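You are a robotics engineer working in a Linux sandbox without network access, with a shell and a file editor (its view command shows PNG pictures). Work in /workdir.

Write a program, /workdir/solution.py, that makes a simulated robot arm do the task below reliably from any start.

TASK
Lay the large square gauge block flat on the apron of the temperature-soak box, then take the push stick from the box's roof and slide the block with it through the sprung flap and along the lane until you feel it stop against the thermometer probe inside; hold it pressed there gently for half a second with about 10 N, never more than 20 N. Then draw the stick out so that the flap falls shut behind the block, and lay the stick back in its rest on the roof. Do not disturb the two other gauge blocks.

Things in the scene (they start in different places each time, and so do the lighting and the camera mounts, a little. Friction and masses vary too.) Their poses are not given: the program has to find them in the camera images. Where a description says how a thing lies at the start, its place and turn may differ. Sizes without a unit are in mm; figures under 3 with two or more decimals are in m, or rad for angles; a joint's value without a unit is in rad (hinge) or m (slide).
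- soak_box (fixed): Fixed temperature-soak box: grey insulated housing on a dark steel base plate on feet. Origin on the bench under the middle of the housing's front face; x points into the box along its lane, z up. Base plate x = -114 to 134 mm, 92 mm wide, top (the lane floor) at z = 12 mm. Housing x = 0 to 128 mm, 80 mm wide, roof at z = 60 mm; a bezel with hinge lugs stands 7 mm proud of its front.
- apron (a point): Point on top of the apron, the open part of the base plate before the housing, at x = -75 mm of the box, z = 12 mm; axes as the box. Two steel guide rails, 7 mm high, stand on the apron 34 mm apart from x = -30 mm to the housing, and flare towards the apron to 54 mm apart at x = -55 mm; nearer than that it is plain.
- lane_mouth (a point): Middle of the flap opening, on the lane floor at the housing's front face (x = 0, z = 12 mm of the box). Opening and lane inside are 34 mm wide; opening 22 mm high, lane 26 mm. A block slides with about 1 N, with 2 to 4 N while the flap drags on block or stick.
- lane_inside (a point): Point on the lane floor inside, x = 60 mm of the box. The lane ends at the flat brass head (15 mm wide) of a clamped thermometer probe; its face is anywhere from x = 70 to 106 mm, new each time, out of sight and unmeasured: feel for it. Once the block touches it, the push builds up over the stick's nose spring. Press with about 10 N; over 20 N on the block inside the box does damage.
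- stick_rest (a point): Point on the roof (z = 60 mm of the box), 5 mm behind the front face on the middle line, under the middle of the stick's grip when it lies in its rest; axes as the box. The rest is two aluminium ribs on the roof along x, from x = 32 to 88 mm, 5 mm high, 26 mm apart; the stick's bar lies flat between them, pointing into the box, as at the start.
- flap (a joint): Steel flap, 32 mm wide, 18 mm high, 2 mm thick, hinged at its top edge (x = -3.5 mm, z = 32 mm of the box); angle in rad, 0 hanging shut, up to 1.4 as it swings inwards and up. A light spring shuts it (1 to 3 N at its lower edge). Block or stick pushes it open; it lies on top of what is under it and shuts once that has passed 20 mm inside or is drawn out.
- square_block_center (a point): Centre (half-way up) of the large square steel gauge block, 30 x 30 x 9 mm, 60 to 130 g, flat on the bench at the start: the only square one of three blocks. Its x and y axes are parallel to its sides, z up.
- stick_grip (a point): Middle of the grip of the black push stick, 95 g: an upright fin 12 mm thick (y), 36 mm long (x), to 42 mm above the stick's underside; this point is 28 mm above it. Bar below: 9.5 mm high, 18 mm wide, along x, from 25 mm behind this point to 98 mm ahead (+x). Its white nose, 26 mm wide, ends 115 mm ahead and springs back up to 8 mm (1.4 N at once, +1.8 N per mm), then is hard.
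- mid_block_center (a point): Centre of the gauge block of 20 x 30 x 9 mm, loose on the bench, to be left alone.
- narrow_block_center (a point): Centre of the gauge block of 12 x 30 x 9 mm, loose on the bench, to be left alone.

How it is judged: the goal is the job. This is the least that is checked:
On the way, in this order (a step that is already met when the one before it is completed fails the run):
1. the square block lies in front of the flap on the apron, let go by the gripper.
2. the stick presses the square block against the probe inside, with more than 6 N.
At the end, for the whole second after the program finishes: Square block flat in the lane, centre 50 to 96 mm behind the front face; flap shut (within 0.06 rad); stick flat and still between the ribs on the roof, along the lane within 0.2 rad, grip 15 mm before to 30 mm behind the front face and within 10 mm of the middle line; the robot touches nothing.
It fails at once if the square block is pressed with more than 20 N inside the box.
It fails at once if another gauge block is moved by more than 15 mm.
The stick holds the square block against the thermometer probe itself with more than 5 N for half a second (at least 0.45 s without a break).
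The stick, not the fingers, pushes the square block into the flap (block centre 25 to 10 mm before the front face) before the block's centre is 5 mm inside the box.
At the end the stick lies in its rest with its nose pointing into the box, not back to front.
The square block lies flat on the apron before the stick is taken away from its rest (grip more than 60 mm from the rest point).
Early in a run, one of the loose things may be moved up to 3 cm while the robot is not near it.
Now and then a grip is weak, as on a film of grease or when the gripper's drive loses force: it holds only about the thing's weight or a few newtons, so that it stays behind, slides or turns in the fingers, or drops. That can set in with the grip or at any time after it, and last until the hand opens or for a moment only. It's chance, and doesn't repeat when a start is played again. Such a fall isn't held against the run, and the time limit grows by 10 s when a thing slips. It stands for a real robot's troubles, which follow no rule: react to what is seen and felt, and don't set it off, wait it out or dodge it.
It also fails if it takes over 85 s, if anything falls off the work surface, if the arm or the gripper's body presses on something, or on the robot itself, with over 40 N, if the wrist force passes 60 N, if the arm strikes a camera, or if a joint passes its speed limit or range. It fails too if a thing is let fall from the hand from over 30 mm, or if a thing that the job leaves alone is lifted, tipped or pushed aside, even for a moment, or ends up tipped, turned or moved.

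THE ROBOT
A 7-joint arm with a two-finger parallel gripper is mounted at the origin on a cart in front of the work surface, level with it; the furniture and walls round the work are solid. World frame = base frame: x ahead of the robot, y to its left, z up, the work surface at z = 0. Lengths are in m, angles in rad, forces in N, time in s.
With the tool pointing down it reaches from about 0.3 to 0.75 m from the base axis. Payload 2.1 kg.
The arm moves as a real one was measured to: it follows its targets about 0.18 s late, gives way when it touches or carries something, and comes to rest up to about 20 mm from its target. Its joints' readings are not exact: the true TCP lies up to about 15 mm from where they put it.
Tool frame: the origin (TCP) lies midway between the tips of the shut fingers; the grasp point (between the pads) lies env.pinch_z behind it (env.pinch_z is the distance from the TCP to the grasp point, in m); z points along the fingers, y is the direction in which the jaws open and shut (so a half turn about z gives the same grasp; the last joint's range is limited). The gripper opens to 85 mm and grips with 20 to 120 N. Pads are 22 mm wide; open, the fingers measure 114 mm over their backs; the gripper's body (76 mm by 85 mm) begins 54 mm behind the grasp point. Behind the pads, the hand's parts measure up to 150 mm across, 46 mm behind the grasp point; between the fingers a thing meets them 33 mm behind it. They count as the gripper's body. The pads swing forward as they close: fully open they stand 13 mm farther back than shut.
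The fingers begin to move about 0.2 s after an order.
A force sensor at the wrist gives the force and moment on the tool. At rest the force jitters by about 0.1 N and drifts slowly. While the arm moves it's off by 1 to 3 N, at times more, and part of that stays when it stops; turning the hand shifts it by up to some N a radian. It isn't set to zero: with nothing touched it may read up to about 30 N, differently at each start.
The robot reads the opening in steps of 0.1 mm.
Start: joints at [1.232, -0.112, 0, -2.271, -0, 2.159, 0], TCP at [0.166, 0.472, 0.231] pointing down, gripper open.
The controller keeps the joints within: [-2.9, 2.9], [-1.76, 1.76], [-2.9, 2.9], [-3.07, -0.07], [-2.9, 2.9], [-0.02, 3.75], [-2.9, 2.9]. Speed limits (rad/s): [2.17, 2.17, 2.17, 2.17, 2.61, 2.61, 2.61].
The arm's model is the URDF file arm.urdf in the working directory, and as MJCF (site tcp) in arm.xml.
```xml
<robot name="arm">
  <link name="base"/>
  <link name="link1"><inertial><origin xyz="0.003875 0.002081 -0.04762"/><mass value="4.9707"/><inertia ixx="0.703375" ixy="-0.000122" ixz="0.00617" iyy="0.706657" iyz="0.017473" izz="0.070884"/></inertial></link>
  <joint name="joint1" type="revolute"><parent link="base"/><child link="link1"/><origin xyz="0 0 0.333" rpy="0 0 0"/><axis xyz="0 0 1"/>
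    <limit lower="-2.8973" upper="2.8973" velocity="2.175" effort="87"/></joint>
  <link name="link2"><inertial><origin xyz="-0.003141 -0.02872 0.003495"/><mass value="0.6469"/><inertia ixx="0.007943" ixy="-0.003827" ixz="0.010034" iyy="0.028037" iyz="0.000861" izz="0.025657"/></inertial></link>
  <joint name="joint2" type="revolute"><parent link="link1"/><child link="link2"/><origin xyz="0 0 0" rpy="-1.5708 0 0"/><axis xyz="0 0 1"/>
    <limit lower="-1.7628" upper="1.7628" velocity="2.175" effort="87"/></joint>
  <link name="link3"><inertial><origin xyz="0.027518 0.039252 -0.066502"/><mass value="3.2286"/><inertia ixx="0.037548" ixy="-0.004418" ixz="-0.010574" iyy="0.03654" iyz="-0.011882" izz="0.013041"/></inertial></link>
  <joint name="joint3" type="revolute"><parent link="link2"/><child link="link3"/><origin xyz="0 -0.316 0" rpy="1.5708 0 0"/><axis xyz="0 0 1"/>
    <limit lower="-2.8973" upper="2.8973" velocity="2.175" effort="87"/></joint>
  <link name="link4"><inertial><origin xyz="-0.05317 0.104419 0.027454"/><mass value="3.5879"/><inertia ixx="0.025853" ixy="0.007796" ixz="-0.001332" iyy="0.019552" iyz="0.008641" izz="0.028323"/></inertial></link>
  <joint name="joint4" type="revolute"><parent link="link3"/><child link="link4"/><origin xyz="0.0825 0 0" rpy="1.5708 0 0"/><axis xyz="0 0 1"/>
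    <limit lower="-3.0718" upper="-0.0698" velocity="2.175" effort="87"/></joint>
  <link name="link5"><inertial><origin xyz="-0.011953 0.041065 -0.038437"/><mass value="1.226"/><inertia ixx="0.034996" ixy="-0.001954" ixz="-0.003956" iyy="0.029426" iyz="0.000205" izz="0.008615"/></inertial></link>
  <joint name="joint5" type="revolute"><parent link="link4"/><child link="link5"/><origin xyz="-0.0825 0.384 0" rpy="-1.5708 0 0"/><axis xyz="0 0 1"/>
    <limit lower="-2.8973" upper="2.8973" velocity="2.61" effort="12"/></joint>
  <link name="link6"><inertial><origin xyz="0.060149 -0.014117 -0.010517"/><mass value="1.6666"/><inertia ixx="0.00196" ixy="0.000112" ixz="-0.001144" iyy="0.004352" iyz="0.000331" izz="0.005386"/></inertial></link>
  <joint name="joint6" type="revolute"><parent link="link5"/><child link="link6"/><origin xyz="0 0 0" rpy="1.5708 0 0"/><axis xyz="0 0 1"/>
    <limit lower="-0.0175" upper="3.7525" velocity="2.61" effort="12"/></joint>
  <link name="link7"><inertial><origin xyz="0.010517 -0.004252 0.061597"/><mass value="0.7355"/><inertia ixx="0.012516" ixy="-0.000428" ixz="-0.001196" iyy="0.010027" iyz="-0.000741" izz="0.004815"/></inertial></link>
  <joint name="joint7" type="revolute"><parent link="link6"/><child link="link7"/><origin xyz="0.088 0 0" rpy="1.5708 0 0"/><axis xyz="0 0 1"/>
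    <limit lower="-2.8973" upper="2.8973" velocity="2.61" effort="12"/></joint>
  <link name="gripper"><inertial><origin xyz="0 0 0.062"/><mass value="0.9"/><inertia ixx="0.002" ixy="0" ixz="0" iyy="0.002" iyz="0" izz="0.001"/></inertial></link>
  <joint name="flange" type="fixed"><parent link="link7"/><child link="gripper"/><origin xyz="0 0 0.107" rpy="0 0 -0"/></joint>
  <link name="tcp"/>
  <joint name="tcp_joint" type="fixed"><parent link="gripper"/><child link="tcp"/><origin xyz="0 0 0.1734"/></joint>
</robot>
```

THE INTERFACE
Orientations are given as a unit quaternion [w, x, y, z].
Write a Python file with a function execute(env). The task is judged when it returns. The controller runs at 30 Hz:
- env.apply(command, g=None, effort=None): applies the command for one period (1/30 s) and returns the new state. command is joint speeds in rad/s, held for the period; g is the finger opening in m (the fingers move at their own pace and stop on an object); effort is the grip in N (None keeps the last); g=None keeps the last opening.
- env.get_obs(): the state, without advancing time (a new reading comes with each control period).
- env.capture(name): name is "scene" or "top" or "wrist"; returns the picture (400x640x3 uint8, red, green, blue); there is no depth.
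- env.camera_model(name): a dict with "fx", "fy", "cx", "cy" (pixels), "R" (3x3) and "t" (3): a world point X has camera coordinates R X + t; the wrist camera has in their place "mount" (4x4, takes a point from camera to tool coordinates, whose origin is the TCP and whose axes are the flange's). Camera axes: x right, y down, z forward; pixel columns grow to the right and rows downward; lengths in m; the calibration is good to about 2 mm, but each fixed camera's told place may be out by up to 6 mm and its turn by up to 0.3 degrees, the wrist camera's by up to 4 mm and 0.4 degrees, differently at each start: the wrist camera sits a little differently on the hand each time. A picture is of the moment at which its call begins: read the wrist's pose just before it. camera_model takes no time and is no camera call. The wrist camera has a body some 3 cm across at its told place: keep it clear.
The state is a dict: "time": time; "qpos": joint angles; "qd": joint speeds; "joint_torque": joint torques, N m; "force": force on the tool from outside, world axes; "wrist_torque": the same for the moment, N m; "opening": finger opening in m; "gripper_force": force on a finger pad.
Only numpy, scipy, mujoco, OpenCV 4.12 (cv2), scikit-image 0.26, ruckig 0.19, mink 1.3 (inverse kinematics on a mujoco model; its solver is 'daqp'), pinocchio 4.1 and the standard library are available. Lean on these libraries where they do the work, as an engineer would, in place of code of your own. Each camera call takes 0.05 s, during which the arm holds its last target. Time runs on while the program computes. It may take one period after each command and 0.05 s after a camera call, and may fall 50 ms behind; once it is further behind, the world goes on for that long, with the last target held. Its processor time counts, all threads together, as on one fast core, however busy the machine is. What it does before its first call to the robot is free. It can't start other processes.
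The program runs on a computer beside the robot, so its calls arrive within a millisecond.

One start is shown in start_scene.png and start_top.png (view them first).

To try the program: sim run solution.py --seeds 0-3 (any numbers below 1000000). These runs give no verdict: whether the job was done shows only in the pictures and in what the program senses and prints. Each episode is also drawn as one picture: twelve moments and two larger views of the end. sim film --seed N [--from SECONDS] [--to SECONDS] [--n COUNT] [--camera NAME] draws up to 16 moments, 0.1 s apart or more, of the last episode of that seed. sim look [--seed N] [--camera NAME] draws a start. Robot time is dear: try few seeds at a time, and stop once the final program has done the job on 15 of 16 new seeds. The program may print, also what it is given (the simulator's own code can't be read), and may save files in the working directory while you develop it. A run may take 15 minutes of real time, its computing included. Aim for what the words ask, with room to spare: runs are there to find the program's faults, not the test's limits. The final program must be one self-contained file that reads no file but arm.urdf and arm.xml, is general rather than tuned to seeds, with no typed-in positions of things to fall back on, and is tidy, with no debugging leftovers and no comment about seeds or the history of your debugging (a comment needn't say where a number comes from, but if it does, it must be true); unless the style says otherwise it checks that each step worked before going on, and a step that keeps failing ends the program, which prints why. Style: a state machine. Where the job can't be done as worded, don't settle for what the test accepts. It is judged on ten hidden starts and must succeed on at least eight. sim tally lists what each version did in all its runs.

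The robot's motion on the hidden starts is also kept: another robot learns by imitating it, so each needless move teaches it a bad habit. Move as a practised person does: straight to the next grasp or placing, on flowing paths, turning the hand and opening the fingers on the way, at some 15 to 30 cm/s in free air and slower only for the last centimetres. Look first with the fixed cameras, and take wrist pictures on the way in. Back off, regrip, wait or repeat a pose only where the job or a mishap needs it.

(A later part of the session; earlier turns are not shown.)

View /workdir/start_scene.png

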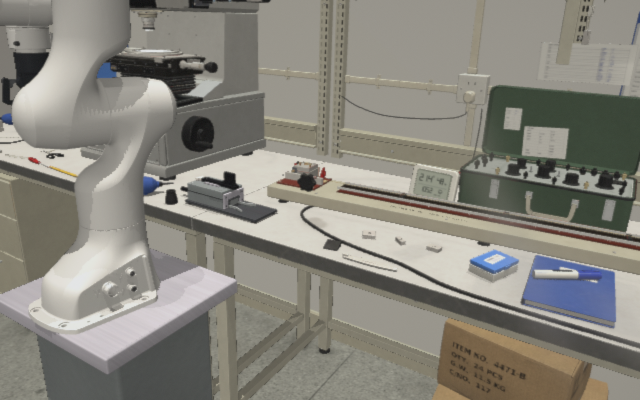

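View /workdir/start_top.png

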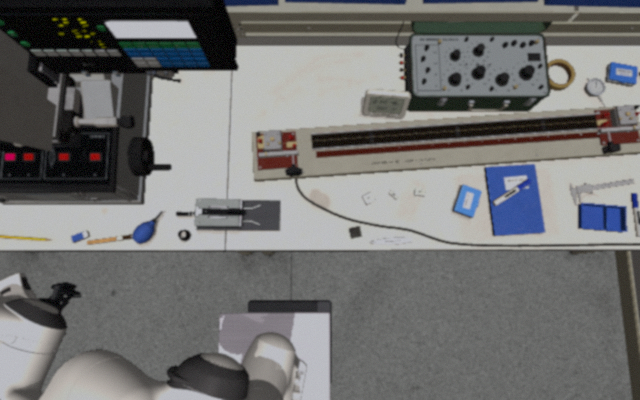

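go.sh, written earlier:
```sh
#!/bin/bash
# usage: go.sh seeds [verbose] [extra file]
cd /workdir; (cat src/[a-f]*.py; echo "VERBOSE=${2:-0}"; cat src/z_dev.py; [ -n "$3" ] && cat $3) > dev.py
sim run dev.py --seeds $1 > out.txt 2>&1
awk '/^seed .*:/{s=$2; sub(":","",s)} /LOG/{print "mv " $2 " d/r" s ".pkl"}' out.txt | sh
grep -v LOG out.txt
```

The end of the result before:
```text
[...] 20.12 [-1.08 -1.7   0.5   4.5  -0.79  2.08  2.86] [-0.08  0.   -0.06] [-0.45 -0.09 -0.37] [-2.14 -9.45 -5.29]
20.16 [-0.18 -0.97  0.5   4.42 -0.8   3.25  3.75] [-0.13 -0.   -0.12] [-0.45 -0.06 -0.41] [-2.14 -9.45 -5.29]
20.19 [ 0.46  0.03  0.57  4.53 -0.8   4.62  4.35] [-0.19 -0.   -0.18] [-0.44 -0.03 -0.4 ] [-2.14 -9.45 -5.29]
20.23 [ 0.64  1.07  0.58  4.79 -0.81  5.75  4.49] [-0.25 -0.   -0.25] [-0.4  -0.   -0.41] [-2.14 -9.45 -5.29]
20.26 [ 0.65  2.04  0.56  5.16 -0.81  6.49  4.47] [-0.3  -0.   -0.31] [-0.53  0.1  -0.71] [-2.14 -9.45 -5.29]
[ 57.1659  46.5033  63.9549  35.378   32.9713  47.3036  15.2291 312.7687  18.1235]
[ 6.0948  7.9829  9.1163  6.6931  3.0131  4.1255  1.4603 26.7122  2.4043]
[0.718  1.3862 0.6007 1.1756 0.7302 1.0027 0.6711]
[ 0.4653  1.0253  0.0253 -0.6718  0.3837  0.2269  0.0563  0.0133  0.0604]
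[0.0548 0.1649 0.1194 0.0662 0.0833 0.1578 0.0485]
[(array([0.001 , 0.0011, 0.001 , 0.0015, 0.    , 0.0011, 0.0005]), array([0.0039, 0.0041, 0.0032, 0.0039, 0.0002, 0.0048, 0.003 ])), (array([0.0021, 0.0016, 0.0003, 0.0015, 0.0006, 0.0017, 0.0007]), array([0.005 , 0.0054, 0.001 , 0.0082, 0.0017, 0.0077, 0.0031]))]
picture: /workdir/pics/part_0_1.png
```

```bash
cd /workdir; python - <<'E'
from ed import sub
sub('src/f_job.py',("""        print("   watch %.2f" %""","""        if norm(carry(d, [NOSE_X, 0, 0]) - [NOSE_X, 0, 0]) > 2.5 * MM or (dot is None and self.nose_x() < 0.015): print("   watch %.2f" %"""),
("""            print("   dot", self.stick_dot(shot, 6 * MM), scene.camera(shot.q).project(carry(scene.world("stick", shot.q), STICK_DOT)))  #DBG
            print("   stick in box", self.in_box("stick")[:3, 3] / MM, angles(self.in_box("stick")))  #DBG
""",""),("arm.load = 0.8 * resistance","arm.load = 0.9 * resistance"),("PRESS) < 2 ","PRESS) < 1.5 "),
("""        print("   labels", [(f[2], round(f[0], 2), round(f[1], 2), (f[3][:3, 3] / MM).round(1).tolist()) for f in found])""","""        print("   labels %.1f" % self.arm.now, *["%s %.2f %.2f %.0f,%.0f |" % (f[2], f[0], f[1], *(f[3] - scene.pose["block"])[:2, 3] / MM) for f in found])"""))
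E
N=400 ./go.sh 15,20,45,61,70,44,4,8
```

```text
seed 15: ran (25.82 s, 0.33 s of it while the program computed)
  peaks (forces smoothed over 0.04 s; joint_speed as a share of its limit): {'wrist_N': 9.6, 'joint_speed': 0.52}
  printed:
      0.0 s  survey
      0.0 s  fly_to_block
      3.8 s  grasp_block
       labels 3.8
       labels 4.1
       labels 4.3 30 0.97 0.09 5,-6 |
       labels 4.6 30 0.97 0.08 0,0 |
       labels 4.8 30 0.96 0.06 0,0 |
       room 0.003461875 2.885920791838757
       offset [ 2.53  -0.656  2.582] 0.028158000000000002
      5.9 s  place_block
       touch True -1.4521259600075616
      9.6 s  take_stick
       labels 9.9 30 0.99 0.10 0,-1 |
       block in box [-75.576  -1.695  19.658] -0.008876123037941941
       held [-2.061 -0.146 14.489] [-0.    -0.001  0.   ] 0.010830000000000001
     12.0 s  push
       watch 12.04 [375.701  46.537] True [-1.449 -0.156  1.37 ] [ 0.001 -0.017 -0.   ] [113.534   0.005   3.315] nose 117.6 0.010830000000000001 79
       watch 12.12 [375.696  46.535] True [-1.444 -0.162  1.358] [ 0.001 -0.017 -0.001] [113.539   0.004   3.293] nose 117.6 0.010830000000000001 79
       watch 12.51 [375.694  46.535] True [-1.481 -0.157  1.438] [ 0.002 -0.018 -0.001] [113.501   0.019   3.488] nose 115.2 0.010830000000000001 79
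       watch 12.89 [375.717  46.559] True [-1.452 -0.146  1.21 ] [ 0.001 -0.017 -0.   ] [113.531  -0.004   3.216] nose 49.5 0.010830000000000001 79
       watch 13.28 [375.717  46.541] True [-1.702 -0.135  1.305] [ 0.002 -0.027 -0.001] [113.257   0.063   4.364] nose -29.7 0.010830000000000001 79
       watch 13.66 [375.733  46.523] True [-1.44  -0.166  0.959] [ 0.001 -0.018 -0.001] [113.541  -0.039   3.085] nose -96.9 0.010830000000000001 79
       watch 14.04 [375.7    46.401] True [-1.289 -0.178  1.035] [ 0.001 -0.014 -0.001] [113.7    -0.053   2.644] nose -100.8 0.010830000000000001 79
       watch 14.16 [375.702  46.405] True [-1.29  -0.174  1.044] [ 0.001 -0.014 -0.001] [113.699  -0.055   2.644] nose -100.8 0.010830000000000001 79
       watch 14.61 [375.915  46.512] True [-1.474 -0.169  1.008] [ 0.001 -0.02  -0.   ] [113.503  -0.051   3.289] nose -84.9 0.010830000000000001 79
       watch 15.06 [375.784  46.437] True [-1.601 -0.151  1.184] [ 0.002 -0.025 -0.001] [113.363   0.03    4.021] nose -58.5 0.010830000000000001 79
       watch 15.51 [375.804  46.521] True [-1.707 -0.13   1.458] [ 0.002 -0.026 -0.   ] [113.253   0.075   4.494] nose -32.6 0.010830000000000001 79
       watch 15.96 [375.752  46.544] True [-1.689 -0.114  1.789] [ 0.002 -0.024 -0.   ] [113.278   0.101   4.539] nose -2.6 0.010830000000000001 79
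       watch 16.41 [375.727  46.852] True [-1.641 -0.121  1.848] [ 0.001 -0.016 -0.   ] [113.344   0.02    3.679] nose 23.1 0.010830000000000001 79
       drag 0.34609122083337057 4
       pressed 8.825275030558613 0.06538766330102312
     19.8 s  return_stick
         fit 19.86 stick False ('0.25', 60)
         fit 20.24 stick False ('0.38', 60)
       watch 20.66 [375.633  46.719] True [-1.7   -0.111  1.81 ] [ 0.002 -0.022 -0.   ] [113.271   0.119   4.362] nose 3.1 0.010830000000000001 80
       watch 21.07 [375.711  46.503] True [-1.713 -0.113  1.615] [ 0.002 -0.026 -0.   ] [113.247   0.121   4.615] nose -23.8 0.010830000000000001 80
       watch 21.46 [375.787  46.489] True [-1.747 -0.122  1.428] [ 0.002 -0.028 -0.   ] [113.207   0.096   4.689] nose -23.7 0.010830000000000001 80
       watch 21.88 [375.786  46.458] True [-1.448 -0.11   1.454] [ 0.001 -0.017 -0.   ] [113.534   0.014   3.453] nose 31.2 0.010830000000000001 80
       watch 22.26 [375.766  46.508] True [-1.936 -0.092  1.476] [ 0.002 -0.035 -0.001] [112.993   0.087   5.503] nose 104.8 0.010830000000000001 80
       touch True 0.20982398692104276
       stick in box True [ 3.698 -0.271 88.271] [-0.01  -0.001 -0.003]
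seed 20: ran (24.79 s, 0.46 s of it while the program computed)
  peaks (forces smoothed over 0.04 s; joint_speed as a share of its limit): {'wrist_N': 9.95, 'joint_speed': 0.33}
  printed:
      0.0 s  survey
      0.0 s  fly_to_block
      3.9 s  grasp_block
       labels 3.9
       labels 4.2 30 0.95 0.06 -2,-23 | 20 0.96 0.07 -4,-64 |
       labels 4.4 30 0.98 0.07 -0,-0 | 20 0.97 0.03 -3,-42 |
       labels 4.7 30 0.97 0.08 0,0 | 20 0.95 0.03 -3,-41 |
       labels 4.9 30 0.98 0.09 0,0 |
       room 0.02217322929613691 1.4475921225717616
       offset [0.584 0.758 5.4  ] 0.028386
      6.0 s  place_block
       touch True -1.3959102087325106
      9.4 s  take_stick
       labels 9.8 30 0.97 0.08 1,-1 |
       block in box [-75.876  -1.658  19.687] 0.004507147612883067
       held [-1.992  0.258 14.088] [ 0.001 -0.     0.   ] 0.010830000000000001
     11.8 s  push
       watch 15.75 [384.606  46.677] True [-0.583 -0.081  1.332] [ 0.003 -0.01  -0.001] [114.411   0.27    2.495] nose -3.6 0.010830000000000001 80
       drag 0.29367548646184827 5
       pressed 9.366071492778962 0.05901391219003989
     18.9 s  return_stick
         fit 18.88 stick False ('0.32', 60)
         fit 19.27 stick False ('0.48', 60)
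       touch True -0.4651776180816525
       stick in box True [ 5.08   0.218 87.708] [-0.005 -0.    -0.003]
seed 45: ran (26.6 s, 0.45 s of it while the program computed)
  peaks (forces smoothed over 0.04 s; joint_speed as a share of its limit): {'wrist_N': 9.94, 'joint_speed': 0.6}
  printed:
      0.0 s  survey
      0.0 s  fly_to_block
      4.4 s  grasp_block
       labels 4.4 30 0.97 0.08 -30,-20 |
       labels 4.7 30 0.94 0.06 0,1 |
       labels 4.9 30 0.97 0.08 0,0 |
       labels 5.2 30 0.97 0.10 1,0 |
       labels 5.4 30 0.95 0.07 0,0 |
       room 0.013071563 3.3127923808102855
       offset [ 0.407 -0.867  5.011] 0.028272000000000002
      6.5 s  place_block
       touch True -1.152988441524467
     10.6 s  take_stick
       labels 10.9 30 0.97 0.10 0,-1 |
       block in box [-76.325  -1.789  19.898] -0.022384429460121424
       held [-1.514  0.378 14.3  ] [ 0.002 -0.     0.001] 0.010830000000000001
     13.1 s  push
       drag 0.2897692995266916 4
       pressed 9.358828625858068 0.06702896054527901
     20.6 s  return_stick
         fit 20.58 stick False ('0.32', 62)
         fit 21.00 stick False ('0.53', 62)
       touch True -0.384141896154197
       stick in box True [ 4.372 -0.259 87.747] [-0.002 -0.    -0.002]
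seed 61: ran (24.92 s, 0.32 s of it while the program computed)
  peaks (forces smoothed over 0.04 s; joint_speed as a share of its limit): {'wrist_N': 43.94, 'joint_speed': 0.56}
  printed:
      0.0 s  survey
      0.0 s  fly_to_block
      4.1 s  grasp_block
       labels 4.2 20 0.94 0.04 -64,-80 | 12 0.95 0.20 -80,47 | 30 0.91 0.01 -19,7 |
       labels 4.4 20 0.96 0.03 -64,-79 | 30 0.95 0.07 -19,8 | 12 0.95 0.17 -79,48 |
       labels 4.7 30 0.95 0.06 0,0 | 12 0.95 0.20 -61,40 |
       labels 4.9 30 0.96 0.05 0,0 | 12 0.95 0.22 -61,40 |
       labels 5.2 30 0.95 0.06 0,0 | 12 0.95 0.23 -61,40 |
       room 0.021666564 2.872080806000622
       offset [ 0.748 -0.479  5.235] 0.028272000000000002
      6.3 s  place_block
       touch True -0.711602008203381
     10.0 s  take_stick
       labels 10.3 30 0.96 0.08 0,-2 |
       block in box [-77.024  -1.578  20.37 ] 0.0344620346330502
       held [-2.007  0.041 14.343] [0.002 0.    0.   ] 0.010830000000000001
     12.5 s  push
       watch 13.32 [378.793  49.532] True [0.296 0.068 1.316] [ 0.003 -0.015  0.   ] [115.282   0.395   3.084] nose 56.1 0.010830000000000001 80
       watch 13.70 [378.802  49.504] True [ 0.207 -0.013  1.416] [ 0.004 -0.019  0.   ] [115.186   0.429   3.573] nose -23.3 0.010830000000000001 80
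       watch 14.08 [374.868  58.339] True [-0.432 -0.06  -0.864] [ 0.005  0.057 -0.   ] [114.379   0.482  -7.439] nose -95.1 0.010716 82
       watch 14.47 [375.046  55.158] True [-0.021  0.165 -0.219] [0.005 0.035 0.   ] [114.906   0.79   -4.268] nose -102.2 0.010716 84
       watch 14.58 [374.995  56.304] True [-0.084  0.125 -0.606] [0.004 0.046 0.   ] [114.793   0.589  -5.9  ] nose -102.7 0.010716 83
       watch 15.03 [375.423  55.977] True [-0.212  0.127 -0.308] [0.004 0.039 0.   ] [114.701   0.58   -4.761] nose -87.8 0.010716 83
       watch 15.48 [375.593  55.706] True [-0.289  0.077 -0.161] [0.005 0.033 0.   ] [114.647   0.638  -3.967] nose -62.0 0.010716 84
       watch 15.93 [375.649  55.409] True [-0.121  0.084 -0.051] [0.004 0.037 0.   ] [114.801   0.542  -4.272] nose -34.3 0.010716 84
       watch 16.38 [375.589  55.338] True [-0.036  0.051  0.006] [ 0.004  0.039 -0.   ] [114.876   0.527  -4.462] nose -3.7 0.010716 84
       watch 16.83 [375.552  55.951] True [-0.229  0.044  0.191] [ 0.004  0.041 -0.   ] [114.674   0.539  -4.508] nose 18.5 0.010716 84
       drag 3.816951435852956 4
       pressed 9.524929544639846 0.06278231956778119
     19.4 s  return_stick
         fit 19.42 stick False ('0.25', 61)
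         fit 19.80 stick False ('0.43', 61)
       watch 20.22 [376.026  53.928] True [0.151 0.029 0.193] [ 0.005  0.029 -0.   ] [115.102   0.559  -3.115] nose -0.3 0.010716 84
       watch 20.60 [375.557  55.869] True [-0.216  0.049 -0.167] [ 0.004  0.038 -0.   ] [114.701   0.556  -4.515] nose -21.6 0.010716 82
       watch 21.02 [375.647  55.913] True [-0.405  0.11   0.136] [0.005 0.033 0.   ] [114.531   0.648  -3.675] nose -23.8 0.010716 82
       watch 21.40 [375.584  55.907] True [-0.391  0.131  0.283] [0.004 0.034 0.   ] [114.542   0.642  -3.609] nose 28.2 0.010716 82
       watch 21.78 [374.392  57.085] True [-0.302  0.131 -0.011] [0.006 0.049 0.001] [114.555   0.869  -5.695] nose 45.4 0.010716 82
       touch True 5.9745130961936646
       stick in box True [ 3.847 -2.443 94.227] [-0.004 -0.003 -0.005]
seed 70: ran (26.27 s, 0.36 s of it while the program computed)
  peaks (forces smoothed over 0.04 s; joint_speed as a share of its limit): {'wrist_N': 10.25, 'joint_speed': 0.4}
  printed:
      0.0 s  survey
      0.0 s  fly_to_block
      4.4 s  grasp_block
       labels 4.4 30 0.93 0.03 49,53 |
       labels 4.6 30 0.96 0.06 1,1 | 20 0.95 0.05 -51,-65 |
       labels 4.9 30 0.97 0.06 0,0 | 20 0.95 0.06 -51,-65 |
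       labels 5.1 30 0.97 0.06 -0,0 | 20 0.95 0.05 -52,-65 |
       labels 5.4 20 0.96 0.05 -52,-66 | 30 0.94 0.04 0,0 |
       room 0.0334154169865694 2.409853990828048
       offset [ 0.999 -0.428  5.132] 0.028272000000000002
      6.5 s  place_block
         fit 8.78 box False ('0.36', 39)
       touch True -1.5677976909750195
     10.3 s  take_stick
       labels 10.6 30 0.96 0.07 0,-2 |
       block in box [-77.519  -1.393  19.416] -0.00453116600345016
       held [-2.137  0.292 14.066] [ 0.002 -0.     0.   ] 0.010830000000000001
     12.8 s  push
       watch 15.79 [376.002  48.527] True [-0.648 -0.104  0.55 ] [ 0.002 -0.016 -0.001] [114.336   0.102   2.435] nose -61.2 0.010830000000000001 80
       watch 16.24 [376.002  48.594] True [-0.746 -0.079  0.741] [ 0.002 -0.018 -0.001] [114.234   0.142   2.857] nose -34.1 0.010830000000000001 80
       watch 16.69 [375.999  48.549] True [-0.68  -0.074  1.108] [ 0.002 -0.015 -0.   ] [114.307   0.163   2.818] nose -4.2 0.010830000000000001 80
       drag 0.7361707250547298 4
       pressed 9.365332398288325 0.07108373378928437
     20.3 s  return_stick
         fit 20.32 stick False ('0.18', 60)
         fit 20.71 stick False ('0.35', 60)
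       watch 21.51 [375.964  48.553] True [-0.703 -0.085  0.913] [ 0.002 -0.017 -0.001] [114.281   0.151   2.812] nose -23.8 0.010830000000000001 80
       watch 21.89 [376.006  48.526] True [-0.662 -0.094  0.723] [ 0.002 -0.016 -0.001] [114.323   0.129   2.587] nose -23.8 0.010830000000000001 80
       watch 22.66 [375.99   48.537] True [-0.93  -0.026  0.739] [ 0.001 -0.026 -0.001] [114.032   0.142   3.681] nose 84.2 0.010830000000000001 80
       touch True -0.5427636979096068
       stick in box True [ 4.589 -0.007 87.569] [-0.005 -0.    -0.002]
seed 44: ran (6.71 s, 0.38 s of it while the program computed)
  peaks (forces smoothed over 0.04 s; joint_speed as a share of its limit): {'wrist_N': 1.25, 'joint_speed': 0.31}
  printed:
      0.0 s  survey
      0.0 s  fly_to_block
      4.0 s  grasp_block
       labels 4.1
       labels 4.3
       labels 4.6
       labels 4.8
       labels 5.3
    the square block is not where it was expected
seed 4: ran (6.19 s, 0.33 s of it while the program computed)
  peaks (forces smoothed over 0.04 s; joint_speed as a share of its limit): {'wrist_N': 1.23, 'joint_speed': 0.33}
  printed:
      0.0 s  survey
      0.0 s  fly_to_block
      3.5 s  grasp_block
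       labels 3.6
       labels 3.8
       labels 4.1
       labels 4.3
       labels 4.8
       labels 4.8 12 0.94 0.21 -36,-77 |
    the square block is not where it was expected
seed 8: ran (26.83 s, 0.32 s of it while the program computed)
  peaks (forces smoothed over 0.04 s; joint_speed as a share of its limit): {'wrist_N': 9.51, 'joint_speed': 0.48}
  printed:
      0.0 s  survey
      0.0 s  fly_to_block
      4.1 s  grasp_block
       labels 4.2
       labels 4.4
       labels 4.7 30 0.95 0.05 16,1 |
       labels 4.9 30 0.97 0.08 0,0 |
       labels 5.1 30 0.96 0.05 0,0 |
       room 0.057352666 2.69779767864052
       offset [ 0.917 -0.117  5.269] 0.028386
      6.3 s  place_block
         fit 8.63 box False ('0.54', 39)
       touch True -1.3558817402811243
     10.2 s  take_stick
       labels 10.5 30 0.99 0.10 0,-2 |
       block in box [-77.045  -1.471  19.782] 0.008798544806112751
       held [-1.913 -0.139 14.388] [ 0.001 -0.001  0.   ] 0.010830000000000001
     12.6 s  push
       watch 13.83 [381.982  49.502] True [-0.807 -0.07   0.998] [ 0.002 -0.019 -0.   ] [114.172   0.157   3.185] nose -28.2 0.010830000000000001 80
       watch 15.62 [381.978  49.349] True [-0.665 -0.18   0.599] [ 0.003 -0.018 -0.001] [114.316   0.133   2.616] nose -60.6 0.010830000000000001 80
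       watch 16.07 [381.99   49.476] True [-0.844 -0.134  1.053] [ 0.003 -0.021 -0.   ] [114.131   0.228   3.443] nose -32.6 0.010830000000000001 80
       watch 16.52 [381.94   49.476] True [-0.727 -0.133  1.29 ] [ 0.003 -0.015 -0.001] [114.259   0.17    3.037] nose -3.9 0.010830000000000001 80
       drag 0.14699940976838846 4
       pressed 9.034779469289985 0.0750290700960343
     20.8 s  return_stick
         fit 20.82 stick False ('0.22', 60)
         fit 21.23 stick False ('0.34', 62)
       watch 21.62 [381.276  50.272] True [-0.856 -0.086  1.343] [ 0.004 -0.01  -0.   ] [114.137   0.325   2.482] nose 10.5 0.010830000000000001 80
       watch 22.03 [381.511  49.906] True [-0.887 -0.029  1.264] [ 0.003 -0.016 -0.   ] [114.098   0.329   3.102] nose -23.7 0.010830000000000001 80
       watch 22.45 [381.567  49.901] True [-0.918 -0.003  1.252] [ 0.003 -0.017 -0.   ] [114.065   0.335   3.233] nose -23.9 0.010830000000000001 80
       watch 23.25 [381.508  49.893] True [-1.242  0.015  1.265] [ 0.003 -0.029 -0.   ] [113.71    0.36    4.561] nose 96.7 0.010830000000000001 80
       touch True -0.3854806167568753
       stick in box True [ 4.369 -0.557 87.775] [-0.    -0.001 -0.003]
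seed 4 drawn, picture: /workdir/pics/film_27_4.png
seed 8 drawn, picture: /workdir/pics/film_27_8.png
seed 15 drawn, picture: /workdir/pics/film_27_15.png
seed 20 drawn, picture: /workdir/pics/film_27_20.png
seed 44 drawn, picture: /workdir/pics/film_27_44.png
seed 45 drawn, picture: /workdir/pics/film_27_45.png
seed 61 drawn, picture: /workdir/pics/film_27_61.png
seed 70 drawn, picture: /workdir/pics/film_27_70.png
8 run
```

```bash
cd /workdir; python -c "
from show import *
traces(61,12)
pics(44,3.9,fn='a.png');pics(4,3.4,fn='b.png');pics(70,8.5,9.2,fn='c.png');pics(8,8.3,9.2,fn='e.png')
cv2.imwrite('m.png',np.vstack([cv2.imread(f+'.png') for f in 'abce']))"; sim film --seed 61 --from 21.2 --to 22.7 --n 12 --camera wrist
```

View /workdir/m.png

View /workdir/m2.png

```text
picture: /workdir/pics/part_1_61.png
```

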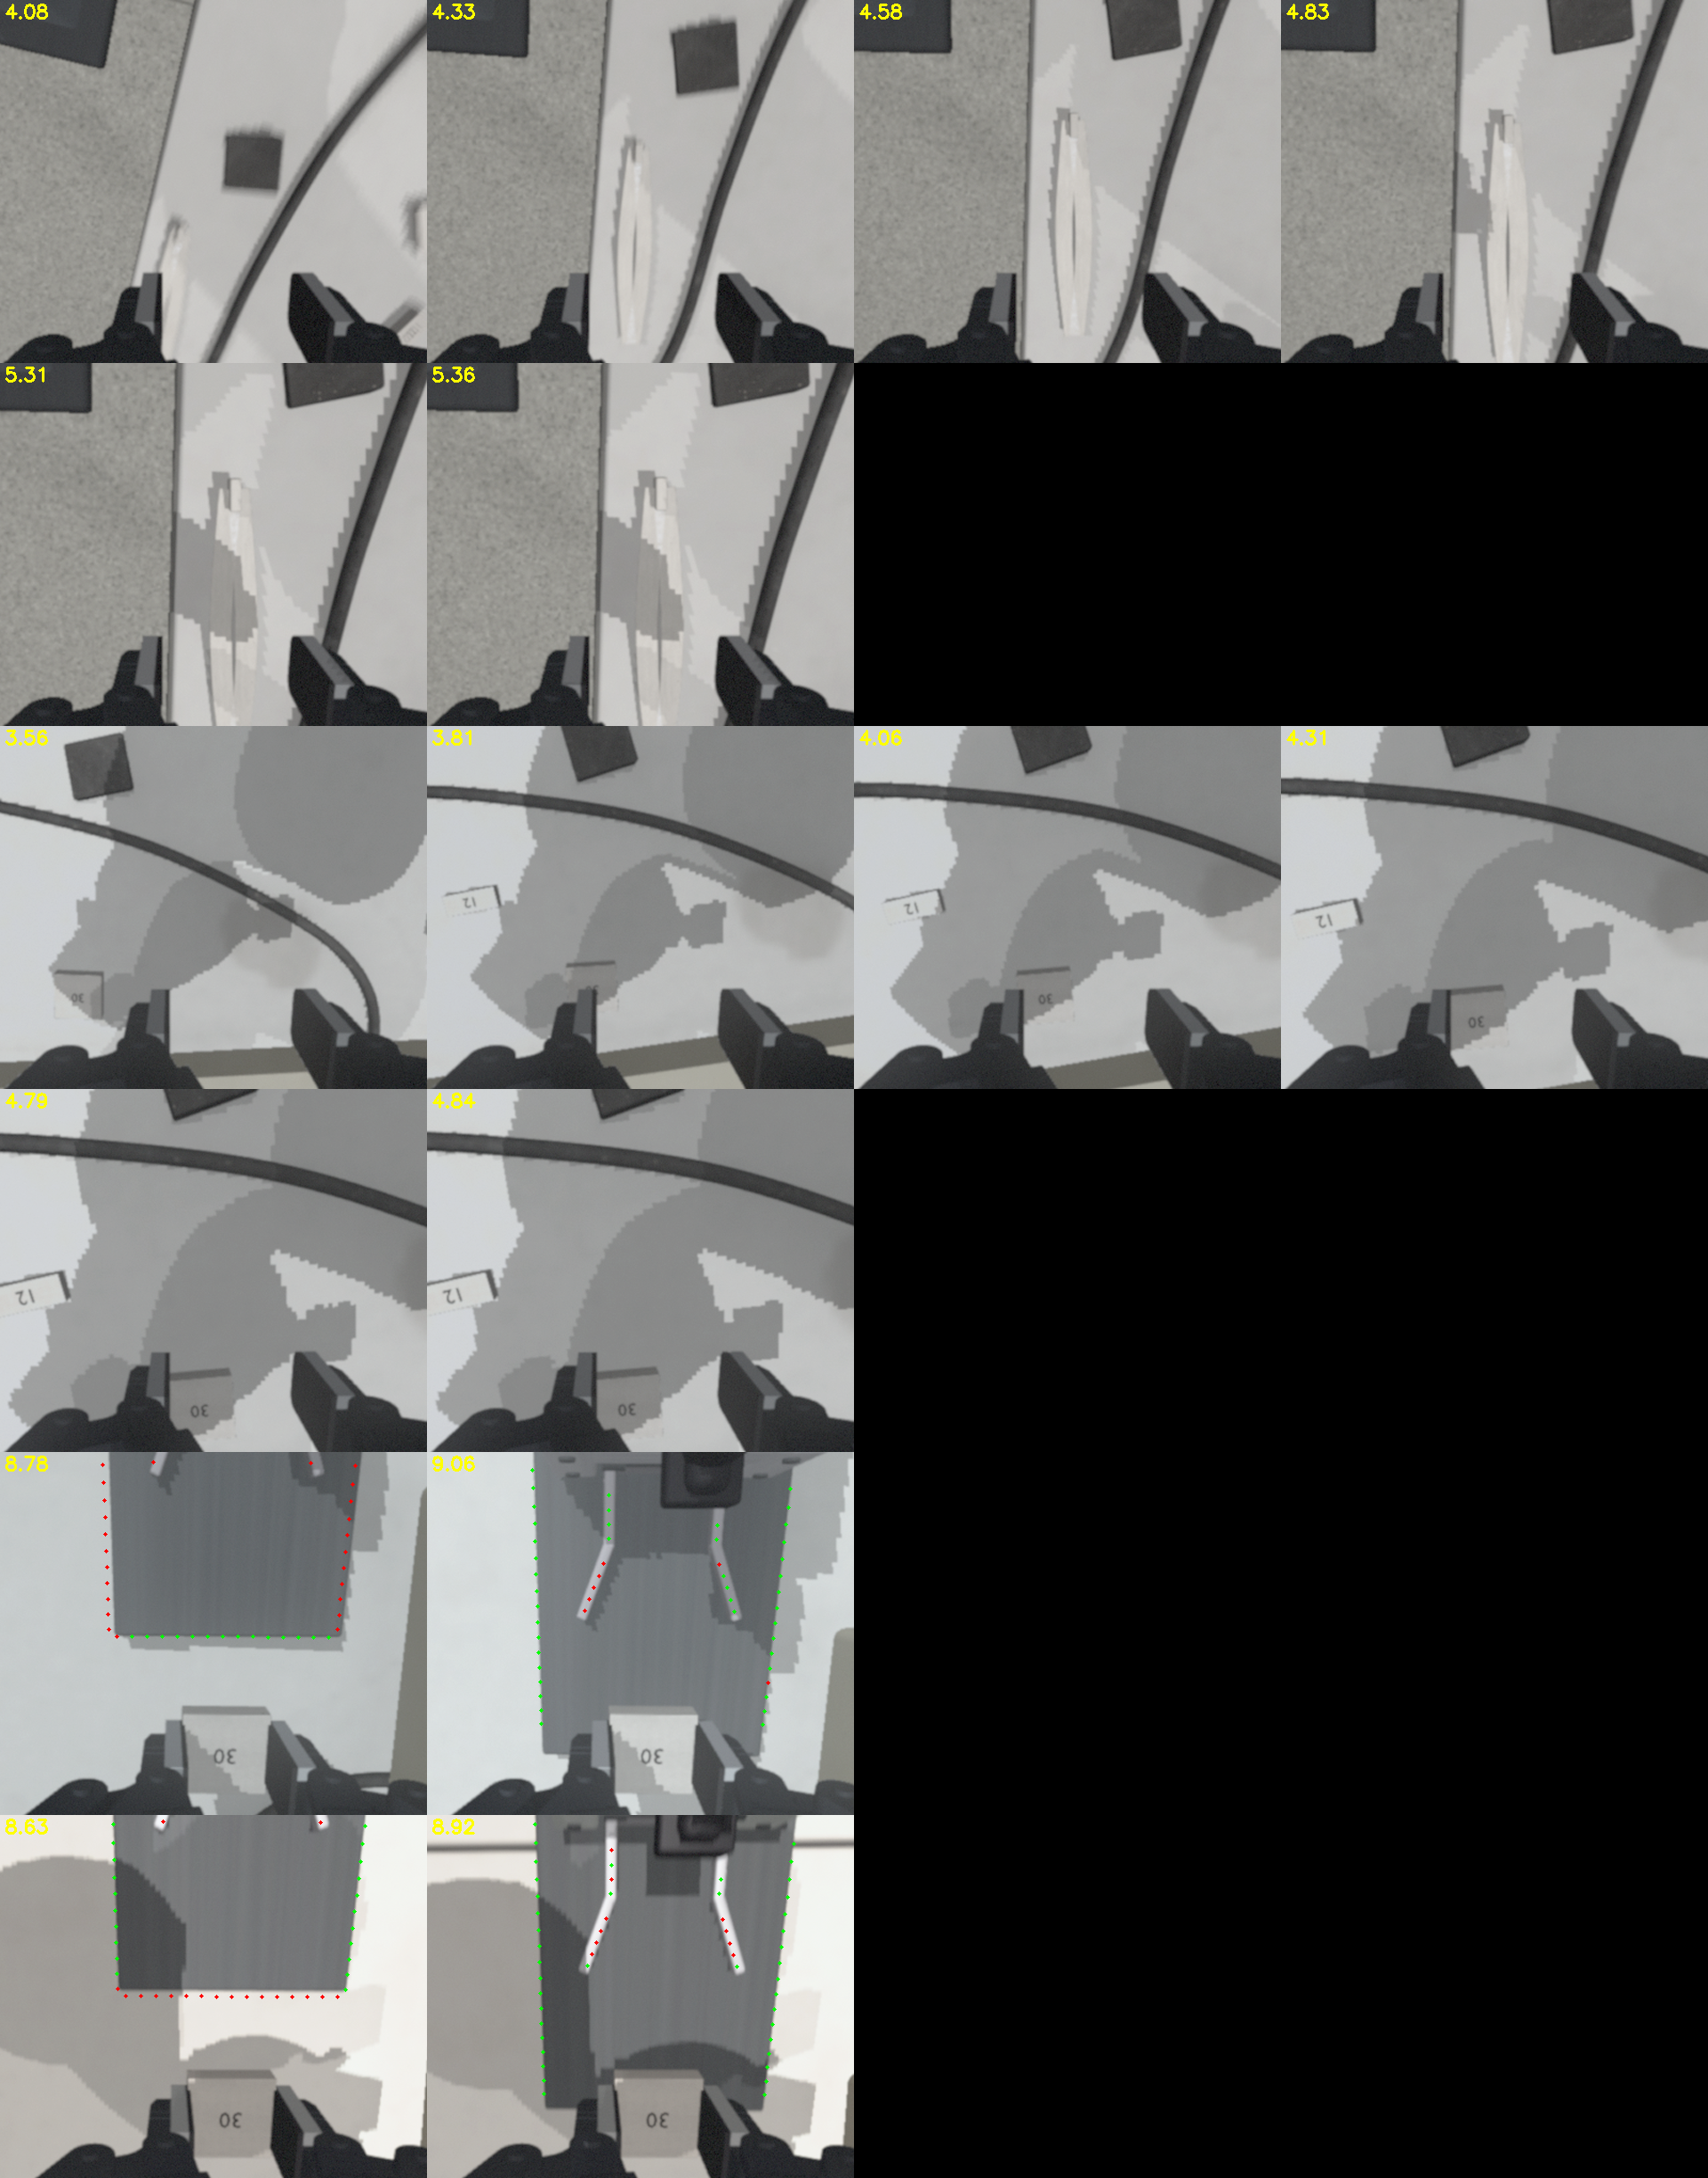

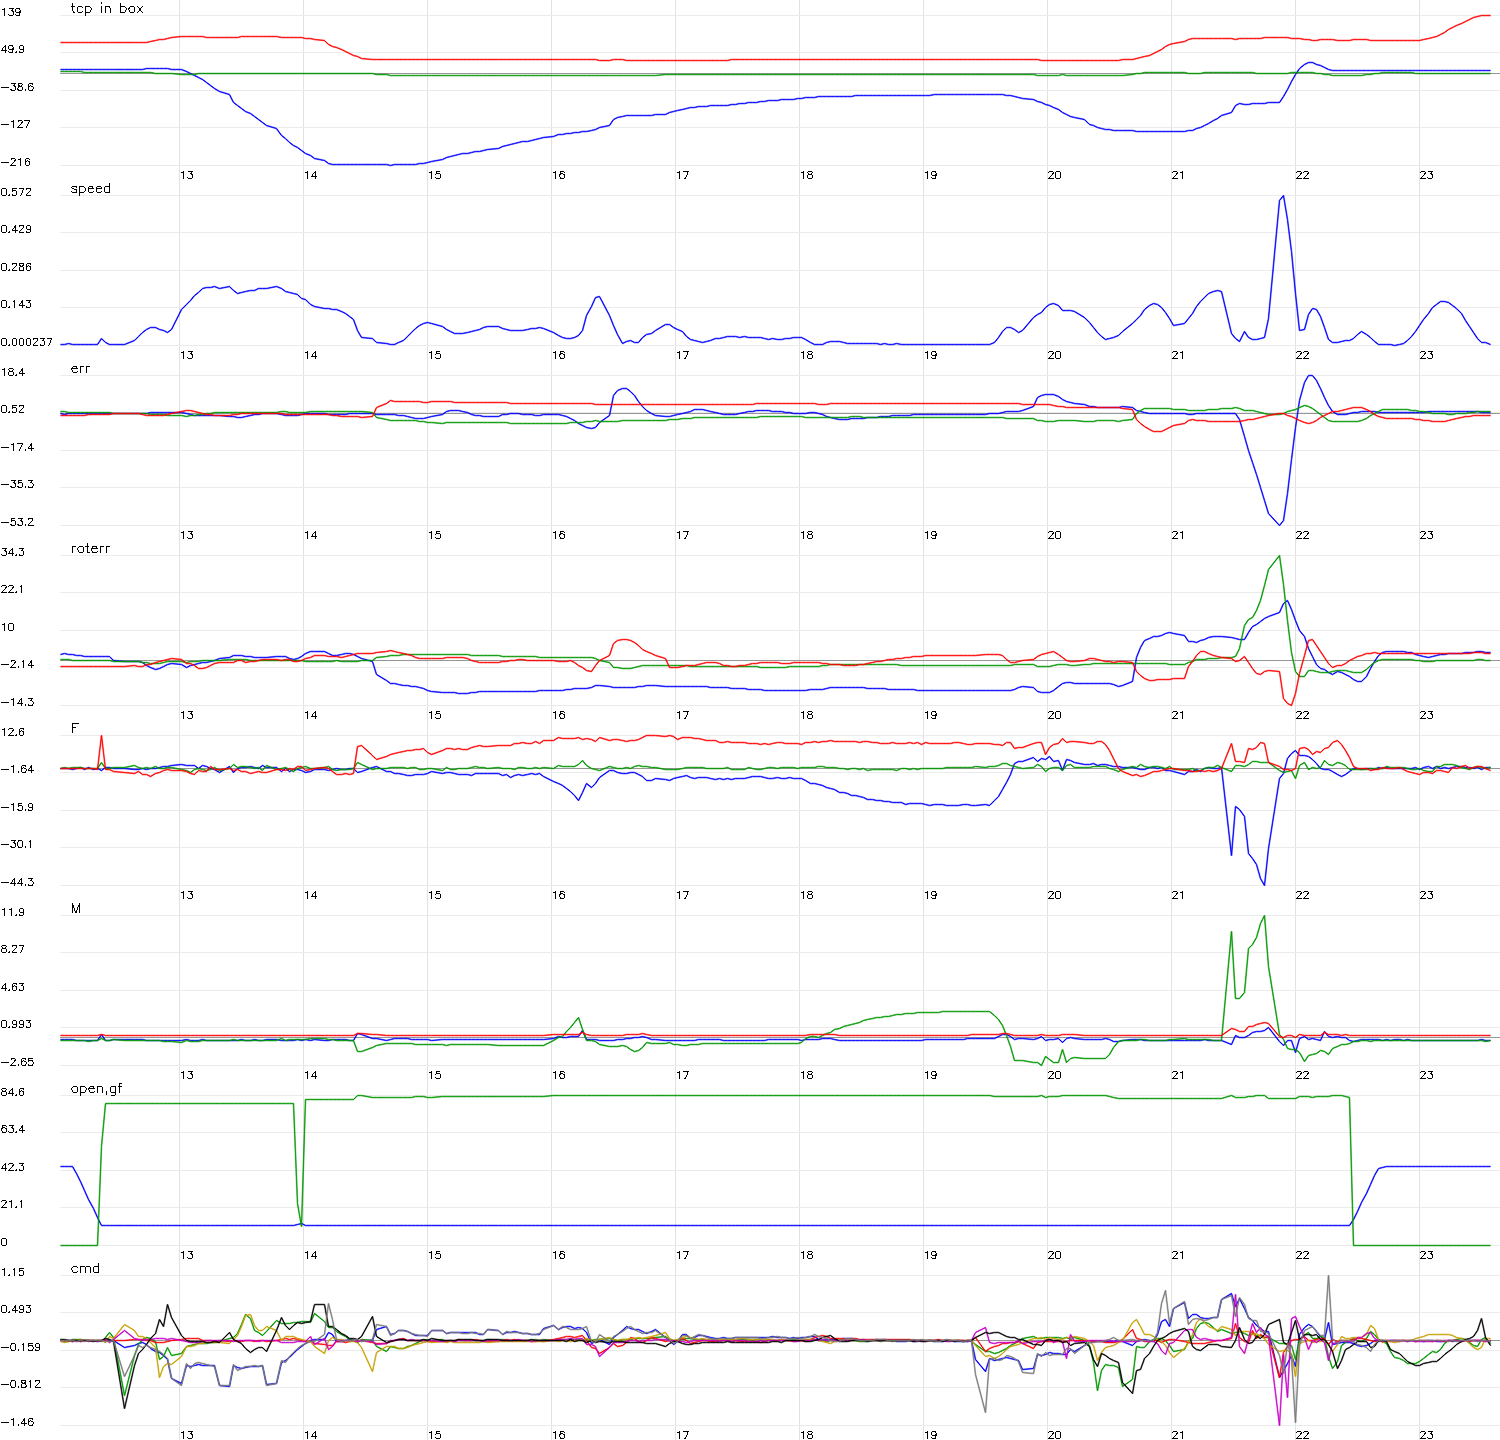

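```bash
cd /workdir; export OMP_NUM_THREADS=1 OPENBLAS_NUM_THREADS=1; for s in $(seq 24 71); do f=$(sim look --seed $s --camera scene | awk '{print $2}'); mv $f looks/scene_$s.png; done
cat > tl2.py <<'E'
from show import *
import re
src=open('src/d_label.py').read()
src=src.replace("            if np.percentile(patch[rim], 75)","            if DB: print('     ',(corner[:2]+np.array([col,row])*self.STEP-centre[:2])*1e3,'%.2f %.2f %.2f'%(np.percentile(patch[rim], 75),patch[~rim].max(),brightest-darkest))\n            if np.percentile(patch[rim], 75)").replace("            if match < ","            if DB: print('        m',match,i,j)\n            if match < ")
DB=1; exec(src); L=Labels()
c,l,p=load(4); sc=Scene(c['wrist'])
for x in p[-6:-1]:
    sc.joints=x['joints']; sc.pose=x['pose']; w=Shot(x['im'],x['o']); print(x['o']['time'])
    print([r[:3] for r in L.read(w,sc.camera(w.q),sc.tool(w.q),sc.pose['block'][:3,3],.05,(sc.kin(w.q)[1]@x['o']['qd'])[:2])])
E
python tl2.py
```

```text
3.5583
      [8.4 0.4] 0.01 0.52 0.31
      [  8.4 -15.6] 0.01 0.50 0.34
        m 0.75983584 0 2
      [ 24.4 -14. ] 0.01 0.32 0.49
        m 0.89865273 6 6
      [19.6  2. ] 0.01 0.33 0.22
      [-38.  -6.] 0.01 0.28 0.40
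[(np.float32(0.89865273), np.float32(0.06609589), '30')]
3.8083
      [ 8.4 -2.8] 0.01 0.41 0.07
      [  8.4 -22. ] 0.01 0.50 0.27
      [-47.6  42. ] 0.01 0.18 0.48
[]
4.0583
      [ 8.4 -2.8] 0.01 0.43 0.09
      [  8.4 -22. ] 0.01 0.43 0.22
      [ 24.4 -14. ] 0.01 0.40 0.49
        m 0.944913 7 6
[(np.float32(0.944913), np.float32(0.07296085), '30')]
4.3083
      [ 8.4 -2.8] 0.01 0.43 0.11
      [  0.4 -47.6] 0.01 0.15 0.20
[]
4.7917
      [ 8.4 -2.8] 0.01 0.41 0.21
      [-15.6  42. ] 0.01 0.40 0.48
[]
```

```bash
cd /workdir; export OMP_NUM_THREADS=1 OPENBLAS_NUM_THREADS=1; python - <<'E'
from ed import sub
sub('src/d_label.py',("""        pixels = camera.project(corner + np.c_[cells, np.zeros(len(cells))] * self.STEP)
        cells = cells[in_picture(pixels, 10) & ~covered(pixels, shot.hand(camera, tool), 5)][:14]
""","""        cells = cells[in_picture(camera.project(corner + np.c_[cells, np.zeros(len(cells))] * self.STEP), 10)][:80]
"""),("def read(self, shot, camera, tool, centre","def read(self, shot, camera, centre"),
("            darkest, brightest = np.percentile(plane[area][rim], [5, 95])\n            if np.percentile(patch[rim], 75) > 0.4 * patch[~rim].max() or brightest - darkest > 0.95:",
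"            darkest, brightest = np.sort(plane[area][rim])[[rim.sum() // 10, -rim.sum() // 20]]\n            if brightest - darkest > 0.95 or np.mean(patch[rim] > 0.4 * patch[~rim].max()) > 0.25:"))
sub('src/f_job.py',("camera, scene.tool(shot.q), expected","camera, expected"))
sub('src/b_top.py',("def find_blocks(bench):","""def side_match(grey, camera, T):
    \"\"\"How well an oblique picture shows the square block's dark side faces near the pose T.\"\"\"
    half, slack, zoom = np.array([13, 8]), np.array([7, 7]), 4
    middle = camera.project(carry(T, BLOCK.mean(0)))
    pixels = (camera.project(carry(T, corners(BLOCK))) - middle + half + 0.5) * zoom - 0.5
    template = np.ones((2 * half[::-1] + 1) * zoom, np.float32)
    for points, value in ((pixels, 0), (pixels[CORNERS[:, 2] == 1], 1)):
        cv2.fillConvexPoly(template, cv2.convexHull(np.rint(points).astype(np.int32)), value)
    template = blur(cv2.resize(template, None, fx=1 / zoom, fy=1 / zoom, interpolation=cv2.INTER_AREA), 0.6)
    near = cv2.dilate((template < 0.7).astype(np.uint8), np.ones((5, 7), np.uint8))
    patch = cv2.getRectSubPix(grey, tuple(2 * (half + slack) + 1), tuple(middle))
    return np.nan_to_num(cv2.matchTemplate(patch, template, cv2.TM_CCOEFF_NORMED, mask=near), posinf=0).max()


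def find_blocks(bench, side_view, side_camera):"""),
("""        found.append((merit, bench.place(cell + shifts[shift]), shapes[shape][1]))
    return sorted(found, key=lambda entry: -entry[0])""","""        found.append((merit, bench.place(cell + shifts[shift]), shapes[shape][1]))
    found.sort(key=lambda entry: -entry[0])
    grey = cv2.cvtColor(side_view, cv2.COLOR_RGB2GRAY).astype(np.float32)
    found = [(merit + SW * (m := side_match(grey, side_camera, frame([*xy, BLOCK_HEIGHT], yaw))), xy, yaw, m)
             for merit, xy, yaw in found[:25]]
    return sorted(found, key=lambda entry: -entry[0])"""))
E
cat > tfeat.py <<'E'
from twr import *
import os
c,l,p=pickle.load(open('d/p1.pkl','rb')); ref=p[1][2]; cam0=Camera(c['scene'])
sift=cv2.SIFT_create(contrastThreshold=.02); mask=np.zeros((400,640),np.uint8); cv2.fillPoly(mask,[np.array([[270,190],[640,245],[640,335],[280,235]])],1)
k0,d0=sift.detectAndCompute(cv2.resize(ref,None,fx=2,fy=2),cv2.resize(mask,None,fx=2,fy=2))
def warp(img):
    k,dd=sift.detectAndCompute(cv2.resize(img,None,fx=2,fy=2),None); ms=[a for a,b in cv2.BFMatcher().knnMatch(d0,dd,2) if a.distance<.8*b.distance]
    A,_=cv2.estimateAffinePartial2D(np.array([k[a.trainIdx].pt for a in ms])/2,np.array([k0[a.queryIdx].pt for a in ms])/2,ransacReprojThreshold=2); return cv2.warpAffine(img,A,(640,400),flags=cv2.INTER_CUBIC)
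if not os.path.exists('d/sides.pkl'): pickle.dump([warp(cv2.imread(f'looks/scene_{s}.png')[...,::-1].copy()) for s in range(72)],open('d/sides.pkl','wb'))
D=pickle.load(open('d/tops.pkl','rb')); S=pickle.load(open('d/sides.pkl','rb')); G=pickle.load(open('d/truth.pkl','rb'))
import twr; twr.SW=0; R=[]
for s,(i,P) in enumerate(D):
    F=find_blocks(BenchMap(i,Camera(c['top'],P),.009),S[s],cam0); R.append(np.array([(f[0],f[3],norm(f[1]-G[s])<.018,*f[1]) for f in F]))
print(np.percentile([r[r[:,2]>0][0,1] for r in R],[0,5,25,50,75]),np.percentile([r[r[:,2]==0][0,1] for r in R],[25,50,75,95,100]))
for w in (0,1,2,3,4,6):
    m=np.array([(r[:,0]+w*r[:,1])[r[:,2]>0].max()-(r[:,0]+w*r[:,1])[r[:,2]==0].max() for r in R]); o=np.argsort(m)[:7]; print(w,o,m[o])
E
python tfeat.py; sed -i 's/L.read(w,sc.camera(w.q),sc.tool(w.q),sc.pose\[.block.\]\[:3,3\],.05/L.read(w,sc.camera(w.q),sc.pose["block"][:3,3],.11/; s/DB=1/DB=0/' tl2.py; python tl2.py
```

```text
[0.43 0.84 0.91 0.95 0.97] [0.36 0.44 0.56 0.87 0.91]
0 [70 15 45 30 52 71 42] [-0.23 -0.14  0.    0.09  0.23  0.32  0.34]
1 [70 45 30 42 52 15 11] [-0.16 -0.04  0.4   0.43  0.45  0.48  0.48]
2 [70 45 30 42 11 52 15] [-0.35 -0.07  0.41  0.52  0.53  0.61  0.63]
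3 [70 45 30 11 42 25 44] [-0.53 -0.11  0.42  0.57  0.61  0.62  0.63]
4 [70 45 30 25 44 11 68] [-0.72 -0.15  0.44  0.6   0.61  0.62  0.69]
6 [70 45 30 44 25 11 68] [-1.09 -0.23  0.46  0.56  0.57  0.7   0.73]
3.5583
[(np.float32(0.89865273), np.float32(0.06609589), '30'), (np.float32(0.9271153), np.float32(0.21166706), '12')]
3.8083
[(np.float32(0.916325), np.float32(0.18444169), '12')]
4.0583
[(np.float32(0.944913), np.float32(0.07296085), '30'), (np.float32(0.91339874), np.float32(0.20685923), '12')]
4.3083
[(np.float32(0.9706242), np.float32(0.082546234), '30'), (np.float32(0.95494175), np.float32(0.21764743), '12')]
4.7917
[(np.float32(0.97687423), np.float32(0.097753644), '30'), (np.float32(0.93894804), np.float32(0.20641583), '12')]
```

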